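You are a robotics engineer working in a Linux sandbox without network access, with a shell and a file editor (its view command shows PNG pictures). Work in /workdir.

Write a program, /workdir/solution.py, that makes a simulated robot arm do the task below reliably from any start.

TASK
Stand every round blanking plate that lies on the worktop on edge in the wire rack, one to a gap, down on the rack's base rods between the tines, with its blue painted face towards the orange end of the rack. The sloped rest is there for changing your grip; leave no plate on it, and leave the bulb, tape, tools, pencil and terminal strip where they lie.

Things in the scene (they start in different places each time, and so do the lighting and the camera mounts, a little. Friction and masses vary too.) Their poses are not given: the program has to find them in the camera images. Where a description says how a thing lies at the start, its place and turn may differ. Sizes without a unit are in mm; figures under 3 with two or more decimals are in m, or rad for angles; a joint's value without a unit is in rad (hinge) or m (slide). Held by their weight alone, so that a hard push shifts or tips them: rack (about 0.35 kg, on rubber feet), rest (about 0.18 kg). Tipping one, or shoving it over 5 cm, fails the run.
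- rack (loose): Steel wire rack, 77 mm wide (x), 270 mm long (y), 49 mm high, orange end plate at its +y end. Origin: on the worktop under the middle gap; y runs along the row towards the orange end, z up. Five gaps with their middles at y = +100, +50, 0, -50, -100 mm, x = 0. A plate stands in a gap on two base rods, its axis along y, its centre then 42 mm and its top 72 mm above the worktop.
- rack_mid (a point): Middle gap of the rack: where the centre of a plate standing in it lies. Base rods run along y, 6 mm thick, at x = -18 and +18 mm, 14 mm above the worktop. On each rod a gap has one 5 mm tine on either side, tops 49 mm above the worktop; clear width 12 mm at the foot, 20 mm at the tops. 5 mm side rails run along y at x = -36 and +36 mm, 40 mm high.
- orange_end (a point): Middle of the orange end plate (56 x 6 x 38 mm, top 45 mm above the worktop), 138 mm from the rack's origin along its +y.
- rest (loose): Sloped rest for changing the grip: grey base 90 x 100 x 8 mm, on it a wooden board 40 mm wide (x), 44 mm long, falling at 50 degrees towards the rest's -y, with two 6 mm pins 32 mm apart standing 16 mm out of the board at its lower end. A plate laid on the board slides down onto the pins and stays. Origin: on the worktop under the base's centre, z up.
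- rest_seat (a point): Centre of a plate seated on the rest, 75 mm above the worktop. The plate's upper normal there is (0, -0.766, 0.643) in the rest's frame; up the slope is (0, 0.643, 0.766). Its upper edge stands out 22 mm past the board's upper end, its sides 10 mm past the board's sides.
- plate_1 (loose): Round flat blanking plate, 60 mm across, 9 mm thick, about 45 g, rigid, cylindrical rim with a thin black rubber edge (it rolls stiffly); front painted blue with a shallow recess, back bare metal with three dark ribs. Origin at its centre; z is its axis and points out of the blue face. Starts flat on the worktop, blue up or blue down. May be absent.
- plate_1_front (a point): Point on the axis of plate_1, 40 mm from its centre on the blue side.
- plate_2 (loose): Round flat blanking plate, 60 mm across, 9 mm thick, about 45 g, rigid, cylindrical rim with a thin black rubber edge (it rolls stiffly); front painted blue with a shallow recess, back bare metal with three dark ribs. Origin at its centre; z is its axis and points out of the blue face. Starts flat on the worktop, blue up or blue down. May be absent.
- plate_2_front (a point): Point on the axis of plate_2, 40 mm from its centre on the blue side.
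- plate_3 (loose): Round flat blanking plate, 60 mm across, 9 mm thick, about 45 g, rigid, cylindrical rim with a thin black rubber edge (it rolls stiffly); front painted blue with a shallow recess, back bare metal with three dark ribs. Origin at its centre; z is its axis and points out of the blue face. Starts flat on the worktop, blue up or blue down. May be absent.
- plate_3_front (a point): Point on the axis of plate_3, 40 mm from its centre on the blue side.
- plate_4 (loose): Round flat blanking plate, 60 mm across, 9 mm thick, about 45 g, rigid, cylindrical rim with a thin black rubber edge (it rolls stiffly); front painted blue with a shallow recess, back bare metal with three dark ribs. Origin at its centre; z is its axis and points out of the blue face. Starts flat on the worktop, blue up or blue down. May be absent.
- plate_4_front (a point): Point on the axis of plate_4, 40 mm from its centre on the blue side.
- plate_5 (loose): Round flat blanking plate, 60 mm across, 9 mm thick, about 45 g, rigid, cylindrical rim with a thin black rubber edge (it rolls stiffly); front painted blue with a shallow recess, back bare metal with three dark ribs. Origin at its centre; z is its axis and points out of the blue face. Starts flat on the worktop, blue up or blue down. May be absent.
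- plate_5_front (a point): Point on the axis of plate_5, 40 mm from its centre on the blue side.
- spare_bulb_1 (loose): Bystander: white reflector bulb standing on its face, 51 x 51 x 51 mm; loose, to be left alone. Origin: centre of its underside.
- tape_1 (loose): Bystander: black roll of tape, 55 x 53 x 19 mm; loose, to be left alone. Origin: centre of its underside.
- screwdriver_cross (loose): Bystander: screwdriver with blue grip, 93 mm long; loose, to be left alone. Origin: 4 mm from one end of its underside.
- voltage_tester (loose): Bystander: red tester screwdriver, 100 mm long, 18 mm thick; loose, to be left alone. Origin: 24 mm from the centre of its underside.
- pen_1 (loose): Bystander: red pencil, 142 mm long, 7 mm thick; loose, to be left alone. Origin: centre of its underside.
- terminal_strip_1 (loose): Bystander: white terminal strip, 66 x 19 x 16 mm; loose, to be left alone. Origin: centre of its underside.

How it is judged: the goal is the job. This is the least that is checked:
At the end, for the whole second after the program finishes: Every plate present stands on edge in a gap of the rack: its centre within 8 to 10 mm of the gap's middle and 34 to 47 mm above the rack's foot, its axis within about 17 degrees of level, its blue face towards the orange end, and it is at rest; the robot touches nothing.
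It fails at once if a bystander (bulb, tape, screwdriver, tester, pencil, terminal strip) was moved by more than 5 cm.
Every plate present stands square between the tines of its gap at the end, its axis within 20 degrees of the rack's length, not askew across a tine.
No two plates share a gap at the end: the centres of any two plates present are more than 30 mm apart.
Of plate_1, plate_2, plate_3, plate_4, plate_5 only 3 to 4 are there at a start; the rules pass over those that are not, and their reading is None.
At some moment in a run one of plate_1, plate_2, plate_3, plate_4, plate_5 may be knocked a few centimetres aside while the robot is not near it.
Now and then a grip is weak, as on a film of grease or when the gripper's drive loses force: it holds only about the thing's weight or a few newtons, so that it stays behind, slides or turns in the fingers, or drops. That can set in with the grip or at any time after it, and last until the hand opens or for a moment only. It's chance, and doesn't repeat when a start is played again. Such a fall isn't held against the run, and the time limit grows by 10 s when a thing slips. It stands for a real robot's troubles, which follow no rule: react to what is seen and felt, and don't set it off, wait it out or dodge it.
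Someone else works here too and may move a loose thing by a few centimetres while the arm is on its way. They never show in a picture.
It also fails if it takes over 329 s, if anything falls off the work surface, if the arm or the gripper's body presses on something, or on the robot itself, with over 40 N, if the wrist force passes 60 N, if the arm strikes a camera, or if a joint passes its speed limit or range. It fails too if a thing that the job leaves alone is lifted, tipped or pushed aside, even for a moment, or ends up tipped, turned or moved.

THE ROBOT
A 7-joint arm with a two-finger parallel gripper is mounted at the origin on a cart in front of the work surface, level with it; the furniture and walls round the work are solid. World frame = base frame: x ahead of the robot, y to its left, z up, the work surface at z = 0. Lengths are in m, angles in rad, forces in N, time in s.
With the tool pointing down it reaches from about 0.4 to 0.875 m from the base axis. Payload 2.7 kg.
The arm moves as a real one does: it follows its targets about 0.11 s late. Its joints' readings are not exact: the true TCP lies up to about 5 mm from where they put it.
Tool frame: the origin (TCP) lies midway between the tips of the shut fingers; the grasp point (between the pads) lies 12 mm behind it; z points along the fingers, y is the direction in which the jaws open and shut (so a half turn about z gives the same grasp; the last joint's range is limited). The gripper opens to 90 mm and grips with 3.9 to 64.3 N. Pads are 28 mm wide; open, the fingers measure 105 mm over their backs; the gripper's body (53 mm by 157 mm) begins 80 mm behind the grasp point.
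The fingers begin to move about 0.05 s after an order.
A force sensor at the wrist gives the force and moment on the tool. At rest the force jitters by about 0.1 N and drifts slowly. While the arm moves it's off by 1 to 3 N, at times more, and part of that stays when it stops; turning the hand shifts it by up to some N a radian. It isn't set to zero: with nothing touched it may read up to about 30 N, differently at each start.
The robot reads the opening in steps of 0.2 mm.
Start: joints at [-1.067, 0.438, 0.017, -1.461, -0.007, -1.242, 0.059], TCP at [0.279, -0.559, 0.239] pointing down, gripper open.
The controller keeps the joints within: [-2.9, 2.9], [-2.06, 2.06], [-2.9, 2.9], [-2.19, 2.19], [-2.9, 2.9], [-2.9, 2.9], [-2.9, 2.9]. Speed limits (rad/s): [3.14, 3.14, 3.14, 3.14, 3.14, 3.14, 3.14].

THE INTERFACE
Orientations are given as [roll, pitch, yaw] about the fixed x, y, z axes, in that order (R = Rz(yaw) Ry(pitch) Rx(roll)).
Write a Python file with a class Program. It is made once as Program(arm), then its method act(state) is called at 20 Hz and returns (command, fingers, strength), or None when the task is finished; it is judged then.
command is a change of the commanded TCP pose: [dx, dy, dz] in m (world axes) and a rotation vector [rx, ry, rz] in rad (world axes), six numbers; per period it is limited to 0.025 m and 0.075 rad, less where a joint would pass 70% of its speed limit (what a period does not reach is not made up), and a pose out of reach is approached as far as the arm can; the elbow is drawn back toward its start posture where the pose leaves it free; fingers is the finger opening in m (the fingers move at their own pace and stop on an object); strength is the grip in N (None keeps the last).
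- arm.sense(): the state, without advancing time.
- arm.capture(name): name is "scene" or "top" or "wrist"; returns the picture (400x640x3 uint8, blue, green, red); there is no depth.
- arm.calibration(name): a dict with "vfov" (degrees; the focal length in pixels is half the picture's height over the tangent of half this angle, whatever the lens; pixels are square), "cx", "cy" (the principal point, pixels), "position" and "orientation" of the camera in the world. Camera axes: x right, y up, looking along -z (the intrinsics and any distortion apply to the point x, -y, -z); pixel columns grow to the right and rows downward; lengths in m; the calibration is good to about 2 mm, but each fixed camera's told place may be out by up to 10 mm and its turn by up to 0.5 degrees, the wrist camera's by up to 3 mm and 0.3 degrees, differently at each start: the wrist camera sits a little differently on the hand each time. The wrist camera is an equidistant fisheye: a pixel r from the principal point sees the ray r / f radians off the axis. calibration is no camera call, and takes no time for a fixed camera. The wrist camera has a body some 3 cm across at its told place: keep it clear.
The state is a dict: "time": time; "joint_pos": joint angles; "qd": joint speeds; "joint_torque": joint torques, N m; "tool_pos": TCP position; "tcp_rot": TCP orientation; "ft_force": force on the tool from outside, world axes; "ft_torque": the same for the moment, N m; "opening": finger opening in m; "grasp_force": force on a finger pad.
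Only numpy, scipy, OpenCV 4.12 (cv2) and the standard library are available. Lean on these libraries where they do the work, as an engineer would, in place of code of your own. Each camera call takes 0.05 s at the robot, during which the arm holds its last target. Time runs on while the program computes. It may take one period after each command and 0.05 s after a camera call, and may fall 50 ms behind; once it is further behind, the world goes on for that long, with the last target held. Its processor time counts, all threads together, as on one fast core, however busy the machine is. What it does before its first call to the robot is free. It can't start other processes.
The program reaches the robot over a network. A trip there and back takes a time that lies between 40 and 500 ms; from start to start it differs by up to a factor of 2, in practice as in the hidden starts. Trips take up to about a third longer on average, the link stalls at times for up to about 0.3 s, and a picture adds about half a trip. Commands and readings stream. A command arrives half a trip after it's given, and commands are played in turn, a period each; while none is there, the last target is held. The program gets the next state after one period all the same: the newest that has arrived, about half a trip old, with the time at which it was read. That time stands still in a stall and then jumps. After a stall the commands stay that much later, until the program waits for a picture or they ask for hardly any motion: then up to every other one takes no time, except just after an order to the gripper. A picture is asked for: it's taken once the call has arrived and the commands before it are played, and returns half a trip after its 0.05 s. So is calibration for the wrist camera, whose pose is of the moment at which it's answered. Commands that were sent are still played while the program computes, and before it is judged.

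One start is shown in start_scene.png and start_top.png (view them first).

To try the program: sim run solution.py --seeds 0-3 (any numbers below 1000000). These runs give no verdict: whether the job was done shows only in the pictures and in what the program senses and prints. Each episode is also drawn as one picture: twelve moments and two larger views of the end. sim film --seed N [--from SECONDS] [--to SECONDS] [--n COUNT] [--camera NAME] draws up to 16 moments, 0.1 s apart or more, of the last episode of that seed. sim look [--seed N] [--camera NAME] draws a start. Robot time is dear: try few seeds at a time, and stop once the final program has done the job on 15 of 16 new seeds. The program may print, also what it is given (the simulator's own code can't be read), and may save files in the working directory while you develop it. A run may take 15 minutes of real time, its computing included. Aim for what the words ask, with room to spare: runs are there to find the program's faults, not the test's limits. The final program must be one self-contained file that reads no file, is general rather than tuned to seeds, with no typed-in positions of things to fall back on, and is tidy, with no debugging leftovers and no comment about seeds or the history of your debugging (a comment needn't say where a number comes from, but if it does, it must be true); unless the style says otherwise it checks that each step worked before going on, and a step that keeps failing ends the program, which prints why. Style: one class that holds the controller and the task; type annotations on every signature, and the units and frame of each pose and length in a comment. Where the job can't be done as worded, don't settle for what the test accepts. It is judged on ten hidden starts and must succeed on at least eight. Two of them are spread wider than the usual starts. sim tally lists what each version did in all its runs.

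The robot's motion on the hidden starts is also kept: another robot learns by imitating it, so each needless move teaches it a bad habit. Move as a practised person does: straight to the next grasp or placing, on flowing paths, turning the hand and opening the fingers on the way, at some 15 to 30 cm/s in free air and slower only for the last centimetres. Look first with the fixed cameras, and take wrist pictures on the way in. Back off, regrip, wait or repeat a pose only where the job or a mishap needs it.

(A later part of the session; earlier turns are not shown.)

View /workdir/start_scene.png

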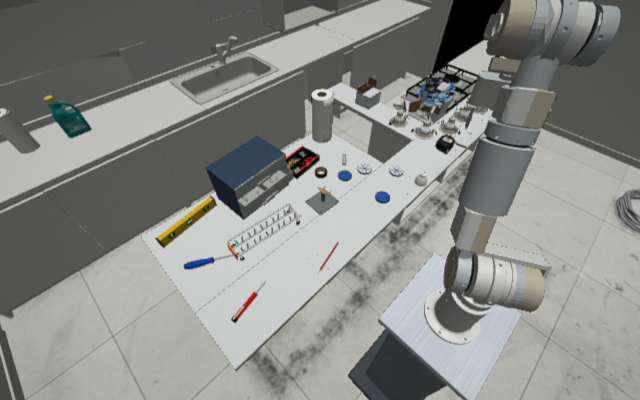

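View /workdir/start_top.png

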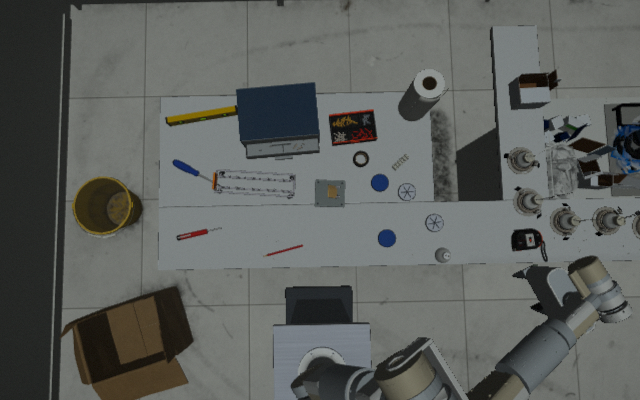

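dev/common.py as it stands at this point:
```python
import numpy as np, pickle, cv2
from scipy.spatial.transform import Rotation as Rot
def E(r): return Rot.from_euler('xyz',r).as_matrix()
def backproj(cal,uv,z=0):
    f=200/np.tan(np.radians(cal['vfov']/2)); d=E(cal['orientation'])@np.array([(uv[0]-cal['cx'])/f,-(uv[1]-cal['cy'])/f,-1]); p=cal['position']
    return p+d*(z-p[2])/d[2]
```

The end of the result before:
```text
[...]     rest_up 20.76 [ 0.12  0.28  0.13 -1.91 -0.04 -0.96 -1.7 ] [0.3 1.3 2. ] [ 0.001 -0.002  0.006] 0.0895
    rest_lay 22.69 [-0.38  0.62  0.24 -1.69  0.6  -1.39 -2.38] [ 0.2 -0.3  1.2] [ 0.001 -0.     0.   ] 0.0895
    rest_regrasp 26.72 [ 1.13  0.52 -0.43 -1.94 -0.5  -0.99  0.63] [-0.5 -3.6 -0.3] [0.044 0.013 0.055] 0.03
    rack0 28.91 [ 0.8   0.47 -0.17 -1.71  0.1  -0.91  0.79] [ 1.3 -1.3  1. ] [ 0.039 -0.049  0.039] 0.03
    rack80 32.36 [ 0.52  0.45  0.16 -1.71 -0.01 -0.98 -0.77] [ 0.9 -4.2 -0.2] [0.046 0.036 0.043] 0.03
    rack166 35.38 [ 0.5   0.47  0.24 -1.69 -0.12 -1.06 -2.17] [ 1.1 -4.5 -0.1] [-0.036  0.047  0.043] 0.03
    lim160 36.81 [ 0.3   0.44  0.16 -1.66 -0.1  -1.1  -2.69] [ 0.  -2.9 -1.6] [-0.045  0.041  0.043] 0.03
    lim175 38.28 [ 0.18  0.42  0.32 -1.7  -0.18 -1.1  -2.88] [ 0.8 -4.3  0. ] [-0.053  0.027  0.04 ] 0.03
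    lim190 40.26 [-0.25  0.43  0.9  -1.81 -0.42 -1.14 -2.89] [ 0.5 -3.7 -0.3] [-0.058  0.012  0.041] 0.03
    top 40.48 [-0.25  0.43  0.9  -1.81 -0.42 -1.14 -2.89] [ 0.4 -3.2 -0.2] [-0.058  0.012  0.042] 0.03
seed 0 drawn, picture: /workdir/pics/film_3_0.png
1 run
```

```bash
cd /workdir; python3 -c "
import sys; sys.path.insert(0,'dev')
from common import *
np.set_printoptions(precision=3,suppress=True,linewidth=200)
d=pickle.load(open('data/p1.pkl','rb'))
ims=[cv2.putText(p['im'].copy(),p['tag'],(5,390),0,.7,(0,255,255),2) for p in d['pics']]
cv2.imwrite('m.png',np.vstack([np.hstack(ims[i:i+3]) for i in range(0,9,3)]))
cv2.imwrite('m2.png',np.vstack([np.hstack(ims[i:i+3]) for i in range(9,18,3)]))
for st,p,R,f in d['log']:
  t=st['time']
  if 14<t<17.7 or 22.6<t<26.8: print(round(t,2),st['joint_pos'],st['qd'],(st['tool_pos']-p)*1e3,st['ft_force'],round(st['tool_pos'][2]*1e3,1))
"
```

View /workdir/m.png

View /workdir/m2.png

View /workdir/pics/film_3_0.png

```text
14.03 [-0.301  0.618  0.009 -1.779 -0.006 -0.743 -1.337] [ 0.009  0.014 -0.012 -0.004  0.009  0.009 -0.007] [ 0.417 -0.491  2.576] [ -0.33    3.525 -13.702] 14.3
14.08 [-0.301  0.619  0.009 -1.779 -0.005 -0.743 -1.337] [ 0.009  0.015 -0.011  0.001  0.009  0.008 -0.009] [ 0.335 -0.465  2.419] [ -0.161   3.482 -13.417] 13.9
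14.13 [-0.3    0.62   0.008 -1.779 -0.005 -0.742 -1.337] [ 0.007  0.015 -0.012  0.001  0.011  0.01  -0.009] [ 0.285 -0.45   2.298] [ -0.05    3.421 -13.936] 13.5
14.18 [-0.3    0.62   0.008 -1.779 -0.004 -0.742 -1.338] [ 0.008  0.012 -0.01   0.002  0.01   0.008 -0.01 ] [ 0.225 -0.443  2.209] [ -0.073   3.442 -13.716] 13.2
14.23 [-0.299  0.621  0.007 -1.779 -0.004 -0.741 -1.338] [ 0.008  0.011 -0.011  0.001  0.01   0.008 -0.007] [ 0.211 -0.426  2.154] [ -0.15    3.274 -13.813] 12.9
14.28 [-0.299  0.621  0.006 -1.779 -0.003 -0.741 -1.339] [ 0.009  0.009 -0.01  -0.001  0.012  0.009 -0.01 ] [ 0.169 -0.412  2.103] [ -0.079   3.324 -13.893] 12.6
14.33 [-0.298  0.622  0.006 -1.779 -0.003 -0.741 -1.339] [ 0.008  0.01  -0.012 -0.001  0.01   0.009 -0.009] [ 0.149 -0.406  2.073] [ -0.013   3.341 -13.706] 12.3
14.38 [-0.298  0.622  0.005 -1.779 -0.002 -0.74  -1.339] [ 0.007  0.008 -0.011  0.001  0.007  0.009 -0.008] [ 0.134 -0.413  2.069] [ -0.004   3.007 -13.924] 12.1
14.43 [-0.298  0.623  0.005 -1.779 -0.002 -0.74  -1.34 ] [ 0.006  0.007 -0.012  0.003  0.009  0.008 -0.006] [ 0.116 -0.394  2.047] [  0.008   3.073 -14.306] 11.8
14.48 [-0.297  0.623  0.004 -1.779 -0.001 -0.739 -1.34 ] [ 0.007  0.01  -0.01  -0.001  0.008  0.011 -0.005] [ 0.106 -0.394  2.042] [ -0.073   3.28  -13.775] 11.5
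14.53 [-0.297  0.624  0.004 -1.779 -0.001 -0.739 -1.34 ] [ 0.008  0.01  -0.009  0.     0.009  0.011 -0.008] [ 0.107 -0.388  2.037] [  0.283   3.286 -13.628] 11.3
14.58 [-0.297  0.624  0.003 -1.779 -0.    -0.738 -1.341] [ 0.008  0.01  -0.009  0.001  0.008  0.009 -0.007] [ 0.097 -0.394  2.041] [  0.159   3.323 -14.177] 11.0
14.63 [-0.296  0.625  0.003 -1.779  0.    -0.738 -1.341] [ 0.008  0.009 -0.009 -0.     0.011  0.008 -0.005] [ 0.08  -0.389  2.024] [ -0.011   2.857 -14.038] 10.8
14.68 [-0.296  0.625  0.002 -1.779  0.    -0.737 -1.341] [ 0.006  0.007 -0.011  0.     0.007  0.01  -0.007] [ 0.083 -0.389  2.029] [ -0.047   3.28  -13.973] 10.5
14.73 [-0.296  0.626  0.002 -1.779  0.001 -0.737 -1.342] [ 0.006  0.009 -0.009  0.     0.008  0.008 -0.007] [ 0.072 -0.382  2.027] [  0.046   3.113 -13.855] 10.3
14.78 [-0.295  0.626  0.001 -1.779  0.001 -0.737 -1.342] [ 0.007  0.008 -0.009 -0.001  0.008  0.007 -0.005] [ 0.074 -0.387  2.024] [ -0.011   3.272 -13.707] 10.0
14.83 [-0.295  0.627  0.001 -1.779  0.002 -0.736 -1.342] [ 0.007  0.009 -0.009  0.001  0.007  0.009 -0.005] [ 0.066 -0.385  2.019] [ -0.28    3.199 -14.075] 9.8
14.88 [-0.295  0.627  0.001 -1.779  0.002 -0.736 -1.343] [ 0.006  0.008 -0.011 -0.     0.007  0.009 -0.005] [ 0.07  -0.375  2.025] [ -0.133   2.914 -14.186] 9.5
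14.93 [-0.294  0.627  0.    -1.779  0.002 -0.735 -1.343] [ 0.007  0.011 -0.009 -0.002  0.008  0.013 -0.008] [ 0.068 -0.375  2.02 ] [  0.105   3.056 -14.06 ] 9.3
14.98 [-0.294  0.628 -0.    -1.779  0.003 -0.735 -1.343] [ 0.007  0.008 -0.008 -0.     0.008  0.007 -0.006] [ 0.066 -0.381  2.027] [ -0.131   3.28  -14.074] 9.0
15.03 [-0.294  0.628 -0.001 -1.779  0.003 -0.734 -1.344] [ 0.008  0.009 -0.007  0.     0.007  0.01  -0.005] [ 0.067 -0.381  2.026] [  0.073   3.044 -13.898] 8.8
15.08 [-0.293  0.629 -0.001 -1.779  0.003 -0.734 -1.344] [ 0.007  0.009 -0.007 -0.001  0.006  0.008 -0.007] [ 0.063 -0.378  2.023] [ -0.196   3.51  -13.819] 8.5
15.13 [-0.293  0.629 -0.002 -1.779  0.004 -0.733 -1.344] [ 0.005  0.01  -0.009  0.     0.005  0.008 -0.009] [ 0.063 -0.377  2.022] [ -0.285   3.329 -13.83 ] 8.3
15.18 [-0.293  0.63  -0.002 -1.779  0.004 -0.733 -1.345] [ 0.005  0.007 -0.008 -0.001  0.008  0.009 -0.005] [ 0.067 -0.388  2.028] [ -0.107   3.405 -13.869] 8.0
15.23 [-0.293  0.63  -0.002 -1.779  0.005 -0.732 -1.345] [ 0.004  0.009 -0.009  0.001  0.007  0.009 -0.008] [ 0.068 -0.382  2.025] [  0.176   2.933 -13.995] 7.8
15.28 [-0.292  0.631 -0.003 -1.779  0.005 -0.732 -1.345] [ 0.005  0.008 -0.007 -0.     0.005  0.008 -0.007] [ 0.08  -0.395  2.033] [  0.119   3.254 -13.85 ] 7.5
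15.33 [-0.292  0.631 -0.003 -1.779  0.005 -0.732 -1.346] [ 0.006  0.007 -0.008  0.     0.008  0.008 -0.005] [ 0.082 -0.391  2.031] [ -0.051   3.232 -14.03 ] 7.3
15.38 [-0.292  0.632 -0.003 -1.779  0.006 -0.731 -1.346] [ 0.006  0.009 -0.008 -0.001  0.008  0.012 -0.007] [ 0.098 -0.377  2.032] [ -0.04    2.876 -13.916] 7.0
15.43 [-0.291  0.632 -0.004 -1.779  0.006 -0.731 -1.346] [ 0.005  0.009 -0.005 -0.001  0.007  0.009 -0.005] [ 0.097 -0.397  2.039] [  0.055   3.127 -13.909] 6.8
15.48 [-0.291  0.632 -0.004 -1.779  0.006 -0.73  -1.346] [ 0.003  0.009 -0.007  0.001  0.005  0.009 -0.005] [ 0.1   -0.391  2.038] [ -0.265   3.171 -13.683] 6.5
15.53 [-0.291  0.633 -0.005 -1.779  0.007 -0.73  -1.347] [ 0.006  0.006 -0.006 -0.     0.008  0.01  -0.005] [ 0.111 -0.385  2.04 ] [ -0.149   2.974 -13.965] 6.3
15.58 [-0.291  0.633 -0.005 -1.779  0.007 -0.729 -1.347] [ 0.006  0.007 -0.006 -0.002  0.007  0.009 -0.005] [ 0.115 -0.403  2.047] [  0.047   2.794 -13.943] 6.0
15.63 [-0.29   0.634 -0.005 -1.779  0.007 -0.729 -1.347] [ 0.008  0.008 -0.008 -0.001  0.007  0.008 -0.005] [ 0.13  -0.399  2.048] [  0.306   3.02  -13.973] 5.8
15.68 [-0.29   0.634 -0.006 -1.779  0.007 -0.728 -1.347] [ 0.006  0.009 -0.007 -0.002  0.006  0.01  -0.005] [ 0.133 -0.407  2.049] [  0.578   3.103 -14.049] 5.5
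15.73 [-0.29   0.635 -0.006 -1.779  0.008 -0.728 -1.348] [ 0.007  0.009 -0.006 -0.002  0.007  0.009 -0.009] [ 0.154 -0.407  2.061] [  0.506   3.291 -13.808] 5.3
15.78 [-0.29   0.635 -0.006 -1.779  0.008 -0.727 -1.348] [ 0.006  0.01  -0.006 -0.001  0.005  0.01  -0.006] [ 0.167 -0.411  2.071] [  0.519   3.351 -13.977] 5.1
15.83 [-0.289  0.636 -0.006 -1.779  0.008 -0.727 -1.348] [ 0.004  0.009 -0.007  0.001  0.006  0.008 -0.004] [ 0.169 -0.406  2.064] [  0.327   3.417 -13.866] 4.8
15.88 [-0.289  0.636 -0.007 -1.779  0.009 -0.727 -1.348] [ 0.004  0.008 -0.007  0.002  0.005  0.007 -0.006] [ 0.182 -0.414  2.075] [  0.383   3.224 -14.074] 4.6
15.93 [-0.289  0.636 -0.007 -1.779  0.009 -0.726 -1.349] [ 0.005  0.009 -0.007  0.002  0.005  0.009 -0.003] [ 0.202 -0.419  2.083] [  0.29    3.378 -13.951] 4.3
15.98 [-0.289  0.637 -0.007 -1.779  0.009 -0.726 -1.349] [ 0.006  0.009 -0.006 -0.002  0.005  0.01  -0.005] [ 0.202 -0.419  2.085] [  0.219   3.462 -13.949] 4.1
16.03 [-0.289  0.637 -0.008 -1.779  0.009 -0.725 -1.349] [ 0.005  0.009 -0.005  0.001  0.006  0.009 -0.004] [ 0.219 -0.432  2.099] [  0.301   3.218 -13.78 ] 3.8
16.08 [-0.288  0.638 -0.008 -1.779  0.01  -0.725 -1.349] [ 0.002  0.008 -0.004 -0.001  0.005  0.01  -0.005] [ 0.233 -0.441  2.105] [  0.331   3.093 -14.003] 3.6
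16.13 [-0.288  0.638 -0.008 -1.779  0.01  -0.724 -1.349] [ 0.002  0.008 -0.004 -0.001  0.004  0.008 -0.004] [ 0.25  -0.432  2.104] [  0.095   3.306 -14.019] 3.4
16.18 [-0.288  0.639 -0.009 -1.779  0.01  -0.724 -1.35 ] [ 0.002  0.007 -0.006  0.001  0.006  0.01  -0.003] [ 0.269 -0.44   2.112] [ -0.014   3.193 -13.828] 3.1
16.23 [-0.288  0.639 -0.009 -1.779  0.01  -0.723 -1.35 ] [ 0.005  0.01  -0.007  0.     0.007  0.01  -0.007] [ 0.289 -0.442  2.124] [  0.151   3.345 -14.078] 2.9
16.28 [-0.288  0.639 -0.009 -1.779  0.011 -0.723 -1.35 ] [ 0.004  0.007 -0.005  0.     0.004  0.008 -0.004] [ 0.3   -0.461  2.133] [ -0.025   3.252 -14.005] 2.6
16.33 [-0.287  0.64  -0.009 -1.779  0.011 -0.722 -1.35 ] [ 0.004  0.008 -0.006 -0.001  0.004  0.011 -0.003] [ 0.319 -0.449  2.135] [  0.044   3.243 -13.743] 2.4
16.38 [-0.287  0.64  -0.01  -1.779  0.011 -0.722 -1.351] [ 0.005  0.006 -0.005 -0.001  0.003  0.007 -0.003] [ 0.327 -0.447  2.139] [ -0.286   3.112 -13.739] 2.1
16.4 [-0.287  0.64  -0.01  -1.779  0.011 -0.722 -1.351] [ 0.003  0.008 -0.004 -0.     0.005  0.009 -0.005] [ 0.348 -0.463  2.323] [ -0.398   3.034 -13.795] 2.1
16.48 [-0.287  0.641 -0.01  -1.779  0.012 -0.721 -1.351] [ 0.001  0.009 -0.006  0.002  0.006  0.009 -0.004] [ 0.375 -0.464  2.161] [  0.253   3.177 -14.022] 1.7
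16.53 [-0.287  0.642 -0.01  -1.779  0.012 -0.721 -1.351] [ 0.002  0.005 -0.003  0.002  0.002  0.005 -0.002] [ 0.375 -0.475  2.193] [ -0.117   3.376 -13.759] 1.4
16.58 [-0.287  0.642 -0.01  -1.779  0.012 -0.72  -1.351] [ 0.003  0.007 -0.004  0.001  0.002  0.007 -0.003] [ 0.383 -0.467  2.304] [  0.081   3.336 -13.885] 1.3
16.63 [-0.287  0.642 -0.011 -1.779  0.012 -0.72  -1.351] [ 0.     0.005 -0.005 -0.001  0.005  0.008 -0.004] [ 0.402 -0.479  2.418] [  0.135   3.252 -13.909] 1.2
16.68 [-0.286  0.642 -0.011 -1.779  0.012 -0.72  -1.351] [ 0.002  0.006 -0.005 -0.011  0.006  0.012 -0.004] [ 0.4   -0.48   2.489] [  0.012   3.411 -13.796] 1.0
16.73 [-0.286  0.643 -0.011 -1.779  0.013 -0.719 -1.352] [ 0.004  0.007 -0.004 -0.01   0.003  0.005 -0.001] [ 0.042 -0.369  2.358] [  0.056   3.81  -13.772] 0.6
16.78 [-0.286  0.643 -0.011 -1.78   0.013 -0.719 -1.352] [ 0.002  0.008 -0.007 -0.003  0.004  0.009 -0.004] [-0.22  -0.303  2.254] [ -0.115   3.348 -13.983] 0.3
16.83 [-0.286  0.644 -0.011 -1.78   0.013 -0.719 -1.352] [ 0.004  0.007 -0.004 -0.     0.005  0.007 -0.004] [-0.238 -0.285  2.231] [  0.107   3.439 -14.106] -0.0
16.88 [-0.286  0.644 -0.012 -1.78   0.013 -0.718 -1.352] [ 0.004  0.003 -0.004  0.001  0.001  0.    -0.004] [-0.239 -0.296  2.346] [ 0.027  3.743 -9.797] -0.2
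16.93 [-0.286  0.644 -0.012 -1.78   0.013 -0.718 -1.352] [ 0.002 -0.    -0.003  0.001  0.001 -0.003 -0.004] [-0.263 -0.3    2.575] [ 0.208  3.688 -8.921] -0.2
16.98 [-0.285  0.644 -0.012 -1.78   0.014 -0.718 -1.352] [ 0.003  0.002 -0.005  0.     0.006  0.    -0.002] [-0.243 -0.298  2.789] [-0.773  4.356 -6.434] -0.2
17.03 [-0.285  0.644 -0.012 -1.78   0.014 -0.718 -1.353] [ 0.003  0.001 -0.005  0.001  0.003 -0.001 -0.002] [-0.239 -0.298  3.038] [-0.761  4.287 -5.001] -0.2
17.08 [-0.285  0.644 -0.013 -1.78   0.014 -0.718 -1.353] [ 0.004  0.001 -0.005  0.003  0.005  0.001 -0.002] [-0.232 -0.305  3.255] [-1.589  4.784 -2.791] -0.2
17.13 [-0.285  0.644 -0.013 -1.78   0.014 -0.718 -1.353] [ 0.005 -0.    -0.005  0.     0.004 -0.001 -0.004] [-0.231 -0.293  3.49 ] [-1.442  4.925 -1.722] -0.3
17.18 [-0.285  0.644 -0.013 -1.78   0.014 -0.718 -1.353] [ 0.005  0.001 -0.004 -0.002  0.004  0.006 -0.002] [-0.238 -0.312  3.712] [-2.196  5.265  0.409] -0.3
17.23 [-0.284  0.644 -0.013 -1.78   0.014 -0.718 -1.353] [ 0.003  0.001 -0.004 -0.002  0.003  0.002 -0.003] [-0.236 -0.305  3.707] [-2.248  5.245  1.733] -0.3
17.28 [-0.284  0.644 -0.014 -1.78   0.015 -0.718 -1.353] [ 0.002  0.002 -0.005  0.001  0.003  0.001 -0.004] [-0.241 -0.309  3.694] [-2.022  5.7    3.118] -0.3
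17.33 [-0.284  0.644 -0.014 -1.78   0.015 -0.718 -1.354] [ 0.002  0.001 -0.006  0.     0.004  0.001 -0.002] [-0.234 -0.32   3.672] [-3.039  6.08   5.086] -0.3
17.38 [-0.284  0.644 -0.014 -1.779  0.015 -0.718 -1.354] [ 0.004  0.    -0.005 -0.001 -0.    -0.    -0.004] [-0.236 -0.318  3.659] [-2.688  6.03   6.525] -0.3
17.43 [-0.284  0.644 -0.014 -1.779  0.015 -0.718 -1.354] [ 0.004  0.    -0.007 -0.     0.003 -0.    -0.003] [-0.217 -0.322  3.646] [-3.782  6.45   8.345] -0.4
17.48 [-0.283  0.644 -0.015 -1.779  0.015 -0.717 -1.354] [ 0.004  0.001 -0.005  0.002  0.005  0.002 -0.004] [-0.24  -0.92   1.717] [-3.334  6.412  7.792] -0.4
22.81 [-0.38   0.617  0.244 -1.693  0.595 -1.395 -2.377] [-0.004 -0.     0.004  0.001 -0.    -0.002  0.   ] [ 0.275 -0.443  1.233] [  2.008   2.304 -16.147] 136.3
22.86 [-0.38   0.617  0.244 -1.693  0.595 -1.395 -2.377] [-0.004  0.     0.002 -0.001  0.    -0.001  0.001] [ 0.366 -0.675  1.22 ] [  2.451   2.512 -16.215] 136.3
22.91 [-0.381  0.617  0.244 -1.693  0.595 -1.395 -2.377] [-0.001  0.001  0.002 -0.     0.     0.002 -0.002] [ 0.49  -0.968  1.196] [  2.063   2.597 -16.089] 136.3
22.96 [-0.381  0.617  0.244 -1.693  0.595 -1.395 -2.377] [ 0.001 -0.001 -0.     0.001 -0.    -0.    -0.001] [ 0.636 -1.335  1.15 ] [  1.931   2.553 -16.177] 136.3
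23.01 [-0.381  0.617  0.244 -1.693  0.595 -1.395 -2.377] [-0.     0.001  0.    -0.002  0.019  0.001  0.045] [ 0.807 -1.746  1.103] [  1.726   2.297 -16.305] 136.3
23.06 [-0.381  0.617  0.244 -1.693  0.597 -1.394 -2.375] [-0.001 -0.     0.    -0.007  0.04   0.077  0.055] [ 1.458 -1.855  1.136] [  1.267   2.086 -15.031] 136.4
23.11 [-0.381  0.616  0.244 -1.695  0.599 -1.388 -2.372] [ 0.003 -0.041  0.    -0.073  0.034  0.145  0.067] [ 2.646 -2.146  0.206] [  2.213   2.448 -16.09 ] 135.5
23.16 [-0.381  0.613  0.244 -1.7    0.601 -1.38  -2.368] [ 0.001 -0.095  0.    -0.128  0.045  0.163  0.085] [ 2.926 -2.278 -0.432] [  1.828   2.649 -16.322] 135.0
23.21 [-0.38   0.607  0.244 -1.707  0.603 -1.371 -2.363] [ 0.023 -0.14  -0.017 -0.155  0.059  0.191  0.101] [ 2.755 -2.204 -0.512] [  1.725   2.883 -16.135] 135.0
23.26 [-0.379  0.599  0.242 -1.716  0.606 -1.361 -2.358] [ 0.049 -0.173 -0.067 -0.176  0.068  0.221  0.12 ] [ 2.535 -2.264 -0.368] [  1.683   2.51  -15.711] 135.2
23.31 [-0.376  0.59   0.237 -1.725  0.61  -1.349 -2.351] [ 0.068 -0.199 -0.101 -0.193  0.074  0.253  0.137] [ 2.391 -2.827 -0.219] [  1.54    2.682 -16.146] 135.5
23.36 [-0.372  0.58   0.232 -1.735  0.614 -1.336 -2.344] [ 0.083 -0.219 -0.115 -0.212  0.083  0.281  0.158] [ 2.326 -3.522 -0.075] [  2.256   2.649 -16.091] 135.7
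23.41 [-0.367  0.568  0.226 -1.746  0.618 -1.321 -2.336] [ 0.1   -0.235 -0.119 -0.227  0.092  0.313  0.177] [ 2.309 -4.112  0.072] [  2.071   2.134 -15.795] 136.0
23.46 [-0.362  0.556  0.22  -1.758  0.623 -1.305 -2.326] [ 0.107 -0.249 -0.116 -0.24   0.095  0.329  0.2  ] [ 2.317 -4.509  0.243] [  1.905   2.005 -15.664] 136.3
23.51 [-0.356  0.544  0.214 -1.77   0.628 -1.288 -2.316] [ 0.118 -0.261 -0.117 -0.256  0.102  0.363  0.22 ] [ 2.393 -4.742  0.381] [  1.718   3.518 -16.24 ] 136.6
23.56 [-0.35   0.53   0.208 -1.783  0.633 -1.269 -2.304] [ 0.132 -0.276 -0.121 -0.271  0.107  0.393  0.245] [ 2.518 -4.923  0.44 ] [  2.944   2.477 -16.022] 136.8
23.61 [-0.343  0.516  0.202 -1.797  0.638 -1.249 -2.291] [ 0.151 -0.29  -0.131 -0.287  0.107  0.422  0.276] [ 2.65  -5.116  0.448] [  2.447   2.249 -16.432] 137.0
23.66 [-0.335  0.501  0.195 -1.812  0.643 -1.227 -2.277] [ 0.166 -0.308 -0.137 -0.304  0.107  0.45   0.304] [ 2.766 -5.341  0.433] [  0.873   2.029 -16.498] 137.1
23.71 [-0.326  0.485  0.188 -1.827  0.649 -1.204 -2.261] [ 0.186 -0.321 -0.139 -0.311  0.104  0.461  0.314] [ 2.856 -5.559  0.419] [  0.633   1.979 -15.132] 137.3
23.76 [-0.317  0.469  0.181 -1.843  0.654 -1.181 -2.245] [ 0.196 -0.315 -0.139 -0.306  0.092  0.469  0.347] [ 2.849 -5.819  0.471] [  1.479   2.977 -15.355] 137.5
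23.81 [-0.306  0.453  0.174 -1.858  0.658 -1.156 -2.226] [ 0.224 -0.333 -0.147 -0.32   0.089  0.518  0.39 ] [ 3.081 -6.144  0.389] [  2.849   2.555 -16.162] 137.6
23.86 [-0.295  0.436  0.167 -1.875  0.663 -1.129 -2.206] [ 0.254 -0.357 -0.156 -0.343  0.08   0.55   0.44 ] [ 3.299 -6.468  0.287] [  2.401   2.819 -15.656] 137.7
23.91 [-0.281  0.418  0.159 -1.892  0.666 -1.101 -2.182] [ 0.284 -0.373 -0.16  -0.353  0.067  0.584  0.487] [ 3.387 -6.711  0.213] [  2.182   1.607 -15.889] 137.8
23.96 [-0.266  0.399  0.151 -1.91   0.669 -1.071 -2.157] [ 0.314 -0.382 -0.164 -0.361  0.048  0.614  0.54 ] [ 3.437 -6.925  0.172] [  2.944   2.067 -15.821] 137.9
24.01 [-0.25   0.379  0.142 -1.928  0.671 -1.039 -2.128] [ 0.351 -0.393 -0.168 -0.364  0.023  0.642  0.599] [ 3.493 -7.133  0.146] [  0.952   2.622 -15.611] 138.1
24.06 [-0.231  0.36   0.134 -1.946  0.671 -1.007 -2.097] [ 0.387 -0.397 -0.17  -0.364  0.002  0.672  0.665] [ 3.546 -7.313  0.13 ] [  0.827   2.812 -16.778] 138.3
24.11 [-0.211  0.34   0.125 -1.965  0.671 -0.972 -2.062] [ 0.423 -0.401 -0.17  -0.365  0.002  0.697  0.737] [ 3.742 -7.211  0.254] [  1.765   3.568 -15.585] 138.6
24.16 [-0.189  0.32   0.117 -1.983  0.671 -0.937 -2.023] [ 0.464 -0.401 -0.171 -0.363  0.001  0.72   0.818] [ 4.141 -6.584  0.604] [  0.974   2.703 -14.846] 139.2
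24.21 [-0.164  0.3    0.108 -2.001  0.667 -0.9   -1.98 ] [ 0.507 -0.397 -0.169 -0.358 -0.154  0.743  0.914] [ 4.354 -6.173  0.814] [  1.184   2.448 -14.98 ] 139.6
24.26 [-0.138  0.28   0.1   -2.019  0.658 -0.863 -1.932] [ 0.556 -0.39  -0.173 -0.35  -0.231  0.765  1.018] [ 4.262 -6.388  0.717] [  2.482   2.437 -15.332] 139.7
24.31 [-0.109  0.261  0.091 -2.036  0.644 -0.824 -1.878] [ 0.604 -0.379 -0.175 -0.344 -0.319  0.778  1.138] [ 4.15  -6.611  0.623] [  1.567   1.896 -15.308] 139.9
24.36 [-0.077  0.242  0.082 -2.053  0.625 -0.785 -1.818] [ 0.664 -0.362 -0.182 -0.332 -0.419  0.788  1.273] [ 3.993 -6.839  0.512] [ -0.134   2.64  -15.029] 140.0
24.41 [-0.042  0.225  0.072 -2.069  0.601 -0.745 -1.75 ] [ 0.728 -0.34  -0.2   -0.319 -0.54   0.794  1.424] [ 3.814 -7.054  0.402] [  0.579   2.512 -15.168] 140.1
24.46 [-0.004  0.208  0.062 -2.085  0.571 -0.706 -1.675] [ 0.798 -0.313 -0.222 -0.305 -0.681  0.781  1.594] [ 3.623 -7.254  0.304] [ -0.281   2.052 -15.046] 140.2
24.51 [ 0.038  0.194  0.05  -2.1    0.532 -0.667 -1.59 ] [ 0.879 -0.28  -0.259 -0.286 -0.84   0.763  1.78 ] [ 3.377 -7.467  0.19 ] [  0.091   1.577 -14.764] 140.3
24.56 [ 0.084  0.181  0.036 -2.114  0.486 -0.63  -1.496] [ 0.96  -0.241 -0.297 -0.272 -1.009  0.726  1.965] [ 3.116 -7.665  0.086] [  0.599   2.937 -13.765] 140.4
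24.61 [ 0.133  0.17   0.02  -2.126  0.431 -0.595 -1.394] [ 1.017 -0.192 -0.346 -0.244 -1.139  0.653  2.077] [ 2.815 -7.786  0.006] [  1.619   2.868 -14.301] 140.6
24.66 [ 0.185  0.161  0.001 -2.138  0.372 -0.565 -1.288] [ 1.06  -0.134 -0.402 -0.209 -1.23   0.556  2.135] [ 2.533 -7.806 -0.034] [  0.033   4.125 -14.627] 140.7
24.71 [ 0.239  0.156 -0.021 -2.147  0.308 -0.54  -1.18 ] [ 1.095 -0.078 -0.472 -0.172 -1.294  0.462  2.162] [ 2.3   -7.879 -0.119] [ -0.623   2.816 -15.285] 140.9
24.76 [ 0.295  0.154 -0.046 -2.155  0.241 -0.519 -1.071] [ 1.141 -0.024 -0.541 -0.14  -1.333  0.364  2.176] [ 2.174 -8.05  -0.248] [ -0.595   2.894 -15.834] 141.0
24.81 [ 0.353  0.153 -0.075 -2.161  0.174 -0.503 -0.962] [ 1.183 -0.001 -0.61  -0.109 -1.354  0.275  2.18 ] [ 2.116 -8.311 -0.325] [ -0.757   3.738 -15.8  ] 141.1
24.86 [ 0.413  0.153 -0.107 -2.166  0.105 -0.492 -0.852] [ 1.215  0.003 -0.664 -0.077 -1.364  0.19   2.18 ] [ 2.218 -8.539  0.539] [  1.161   3.547 -15.814] 142.2
24.91 [ 0.474  0.155 -0.141 -2.169  0.036 -0.485 -0.742] [ 1.227  0.056 -0.696 -0.048 -1.364  0.107  2.184] [ 2.512 -8.712  1.782] [ -0.178   4.099 -15.326] 143.6
24.96 [ 0.535  0.159 -0.176 -2.171 -0.032 -0.482 -0.632] [ 1.211  0.116 -0.693 -0.028 -1.355  0.021  2.18 ] [ 2.688 -8.899  2.45 ] [  0.244   4.059 -15.134] 144.5
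25.01 [ 0.595  0.166 -0.21  -2.172 -0.1   -0.481 -0.522] [ 1.17   0.158 -0.654 -0.009 -1.338  0.004  2.18 ] [ 2.983 -8.942  2.7  ] [ -0.525   1.935 -15.288] 144.9
25.06 [ 0.653  0.175 -0.241 -2.172 -0.167 -0.482 -0.412] [ 1.135  0.196 -0.612  0.004 -1.311 -0.078  2.177] [ 4.031 -8.232  2.985] [  2.074   4.033 -14.867] 145.4
25.11 [ 0.708  0.186 -0.271 -2.172 -0.231 -0.491 -0.304] [ 1.095  0.237 -0.573 -0.    -1.219 -0.255  2.115] [ 3.07  -8.239  2.117] [  0.58    3.804 -15.746] 144.7
25.16 [ 0.762  0.198 -0.298 -2.172 -0.289 -0.507 -0.201] [ 1.029  0.271 -0.525  0.012 -1.08  -0.344  1.983] [ 0.868 -8.939  0.422] [ -0.354   2.298 -14.754] 143.2
25.21 [ 0.811  0.213 -0.323 -2.169 -0.34  -0.526 -0.105] [ 0.938  0.299 -0.463  0.087 -0.926 -0.406  1.814] [-0.926 -9.632 -0.971] [  0.673   2.52  -14.399] 142.0
25.26 [ 0.855  0.228 -0.345 -2.164 -0.382 -0.547 -0.019] [ 0.84   0.317 -0.395  0.146 -0.769 -0.45   1.633] [-1.557 -9.738 -1.533] [  0.531   2.252 -14.752] 141.6
25.31 [ 0.895  0.244 -0.363 -2.155 -0.417 -0.571  0.059] [ 0.741  0.329 -0.33   0.184 -0.617 -0.49   1.457] [-1.632 -9.51  -1.67 ] [ -0.019   3.585 -14.488] 141.7
25.36 [ 0.929  0.261 -0.378 -2.145 -0.445 -0.596  0.128] [ 0.647  0.339 -0.269  0.203 -0.485 -0.516  1.293] [-1.582 -9.229 -1.69 ] [ -0.852   3.885 -14.416] 141.8
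25.41 [ 0.96   0.278 -0.39  -2.135 -0.466 -0.622  0.189] [ 0.564  0.345 -0.219  0.22  -0.368 -0.529  1.147] [-1.571 -8.996 -1.72 ] [ -0.221   5.275 -15.237] 141.9
25.46 [ 0.986  0.295 -0.4   -2.123 -0.483 -0.648  0.243] [ 0.487  0.346 -0.175  0.235 -0.277 -0.536  1.014] [-1.592 -8.802 -1.76 ] [ -0.342   4.777 -15.36 ] 142.0
25.51 [ 1.009  0.313 -0.407 -2.111 -0.494 -0.675  0.29 ] [ 0.421  0.346 -0.139  0.245 -0.199 -0.53   0.903] [-1.628 -8.629 -1.803] [  0.851   3.167 -15.288] 142.1
25.56 [ 1.028  0.33  -0.414 -2.099 -0.503 -0.701  0.333] [ 0.365  0.343 -0.11   0.252 -0.137 -0.523  0.801] [-1.668 -8.445 -1.826] [  0.442   4.529 -15.707] 142.2
25.61 [ 1.045  0.347 -0.419 -2.086 -0.509 -0.727  0.371] [ 0.312  0.335 -0.087  0.256 -0.087 -0.511  0.712] [-1.718 -8.242 -1.849] [  0.671   3.639 -15.635] 142.3
25.66 [ 1.06   0.363 -0.422 -2.073 -0.512 -0.753  0.404] [ 0.268  0.327 -0.068  0.257 -0.045 -0.496  0.635] [-1.768 -8.018 -1.86 ] [ -0.515   5.162 -15.483] 142.5
25.71 [ 1.072  0.379 -0.426 -2.061 -0.513 -0.777  0.434] [ 0.227  0.316 -0.055  0.256 -0.019 -0.477  0.566] [-1.842 -7.799 -1.871] [ -0.789   4.612 -14.912] 142.5
25.76 [ 1.083  0.395 -0.428 -2.048 -0.514 -0.8    0.461] [ 0.197  0.303 -0.042  0.249 -0.001 -0.454  0.508] [-1.9   -7.548 -1.866] [ -0.091   5.176 -13.954] 142.7
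25.81 [ 1.092  0.41  -0.43  -2.036 -0.514 -0.822  0.485] [ 0.164  0.287 -0.031  0.242  0.003 -0.431  0.452] [-1.844 -7.329 -1.765] [ -0.126   4.393 -15.104] 142.8
25.86 [ 1.099  0.424 -0.431 -2.024 -0.514 -0.843  0.506] [ 0.137  0.272 -0.021  0.235  0.001 -0.406  0.403] [-1.655 -7.123 -1.563] [  0.416   4.725 -15.038] 143.1
25.91 [ 1.105  0.437 -0.432 -2.012 -0.514 -0.863  0.525] [ 0.113  0.254 -0.014  0.222  0.001 -0.379  0.362] [-1.368 -6.948 -1.294] [  0.301   4.82  -14.872] 143.5
25.96 [ 1.111  0.449 -0.433 -2.002 -0.514 -0.881  0.542] [ 0.095  0.232 -0.009  0.207  0.    -0.35   0.322] [-1.034 -6.748 -0.98 ] [  0.172   4.408 -14.535] 143.8
26.01 [ 1.115  0.46  -0.433 -1.992 -0.514 -0.898  0.557] [ 0.075  0.212 -0.003  0.193  0.026 -0.319  0.288] [-0.695 -6.537 -0.651] [ -0.175   4.438 -14.556] 144.2
26.06 [ 1.118  0.47  -0.433 -1.982 -0.511 -0.913  0.571] [ 0.059  0.192  0.001  0.177  0.044 -0.302  0.254] [-0.776 -6.221 -0.6  ] [ -0.396   4.549 -14.701] 144.3
26.11 [ 1.121  0.48  -0.433 -1.973 -0.51  -0.928  0.583] [ 0.047  0.187 -0.     0.178  0.036 -0.292  0.222] [-0.859 -6.113 -0.422] [  0.645   4.152 -14.616] 144.5
26.16 [ 1.123  0.489 -0.433 -1.965 -0.508 -0.942  0.593] [ 0.037  0.176  0.     0.169  0.032 -0.252  0.192] [-0.613 -5.819 -0.196] [  0.749   4.012 -16.233] 144.8
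26.21 [ 1.125  0.497 -0.433 -1.957 -0.507 -0.953  0.602] [ 0.026  0.158 -0.002  0.149  0.023 -0.214  0.164] [-0.227 -5.413 -0.062] [  0.005   4.459 -15.799] 144.9
26.26 [ 1.126  0.505 -0.433 -1.95  -0.506 -0.963  0.609] [ 0.018  0.134 -0.002  0.122  0.019 -0.178  0.135] [ 0.124 -5.108  0.023] [  0.088   4.836 -15.353] 145.0
26.31 [ 1.127  0.51  -0.433 -1.944 -0.505 -0.971  0.615] [ 0.008  0.104 -0.002  0.092  0.012 -0.141  0.106] [ 0.382 -4.984  0.084] [  0.29    4.926 -15.792] 145.1
26.36 [ 1.127  0.515 -0.433 -1.94  -0.504 -0.977  0.62 ] [ 0.     0.076 -0.002  0.065  0.006 -0.106  0.081] [ 0.606 -5.085  0.156] [  0.098   4.394 -15.447] 145.2
26.41 [ 1.127  0.518 -0.433 -1.938 -0.504 -0.982  0.623] [ 0.001  0.046 -0.     0.04   0.    -0.069  0.054] [ 0.776 -5.289  0.253] [  0.377   4.562 -15.497] 145.3
26.46 [ 1.127  0.52  -0.433 -1.936 -0.504 -0.984  0.625] [-0.     0.022  0.001  0.018 -0.001 -0.041  0.035] [ 0.835 -5.47   0.365] [  0.07    4.85  -15.198] 145.4
26.51 [ 1.127  0.52  -0.433 -1.936 -0.504 -0.986  0.627] [ 0.001  0.003  0.     0.005 -0.001 -0.024  0.024] [ 0.785 -5.663  0.492] [  0.179   4.942 -15.253] 145.5
26.56 [ 1.127  0.52  -0.433 -1.935 -0.504 -0.987  0.628] [-0.    -0.001  0.001  0.003 -0.001 -0.014  0.017] [ 0.632 -6.28   0.675] [  0.162   5.115 -15.328] 145.6
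```

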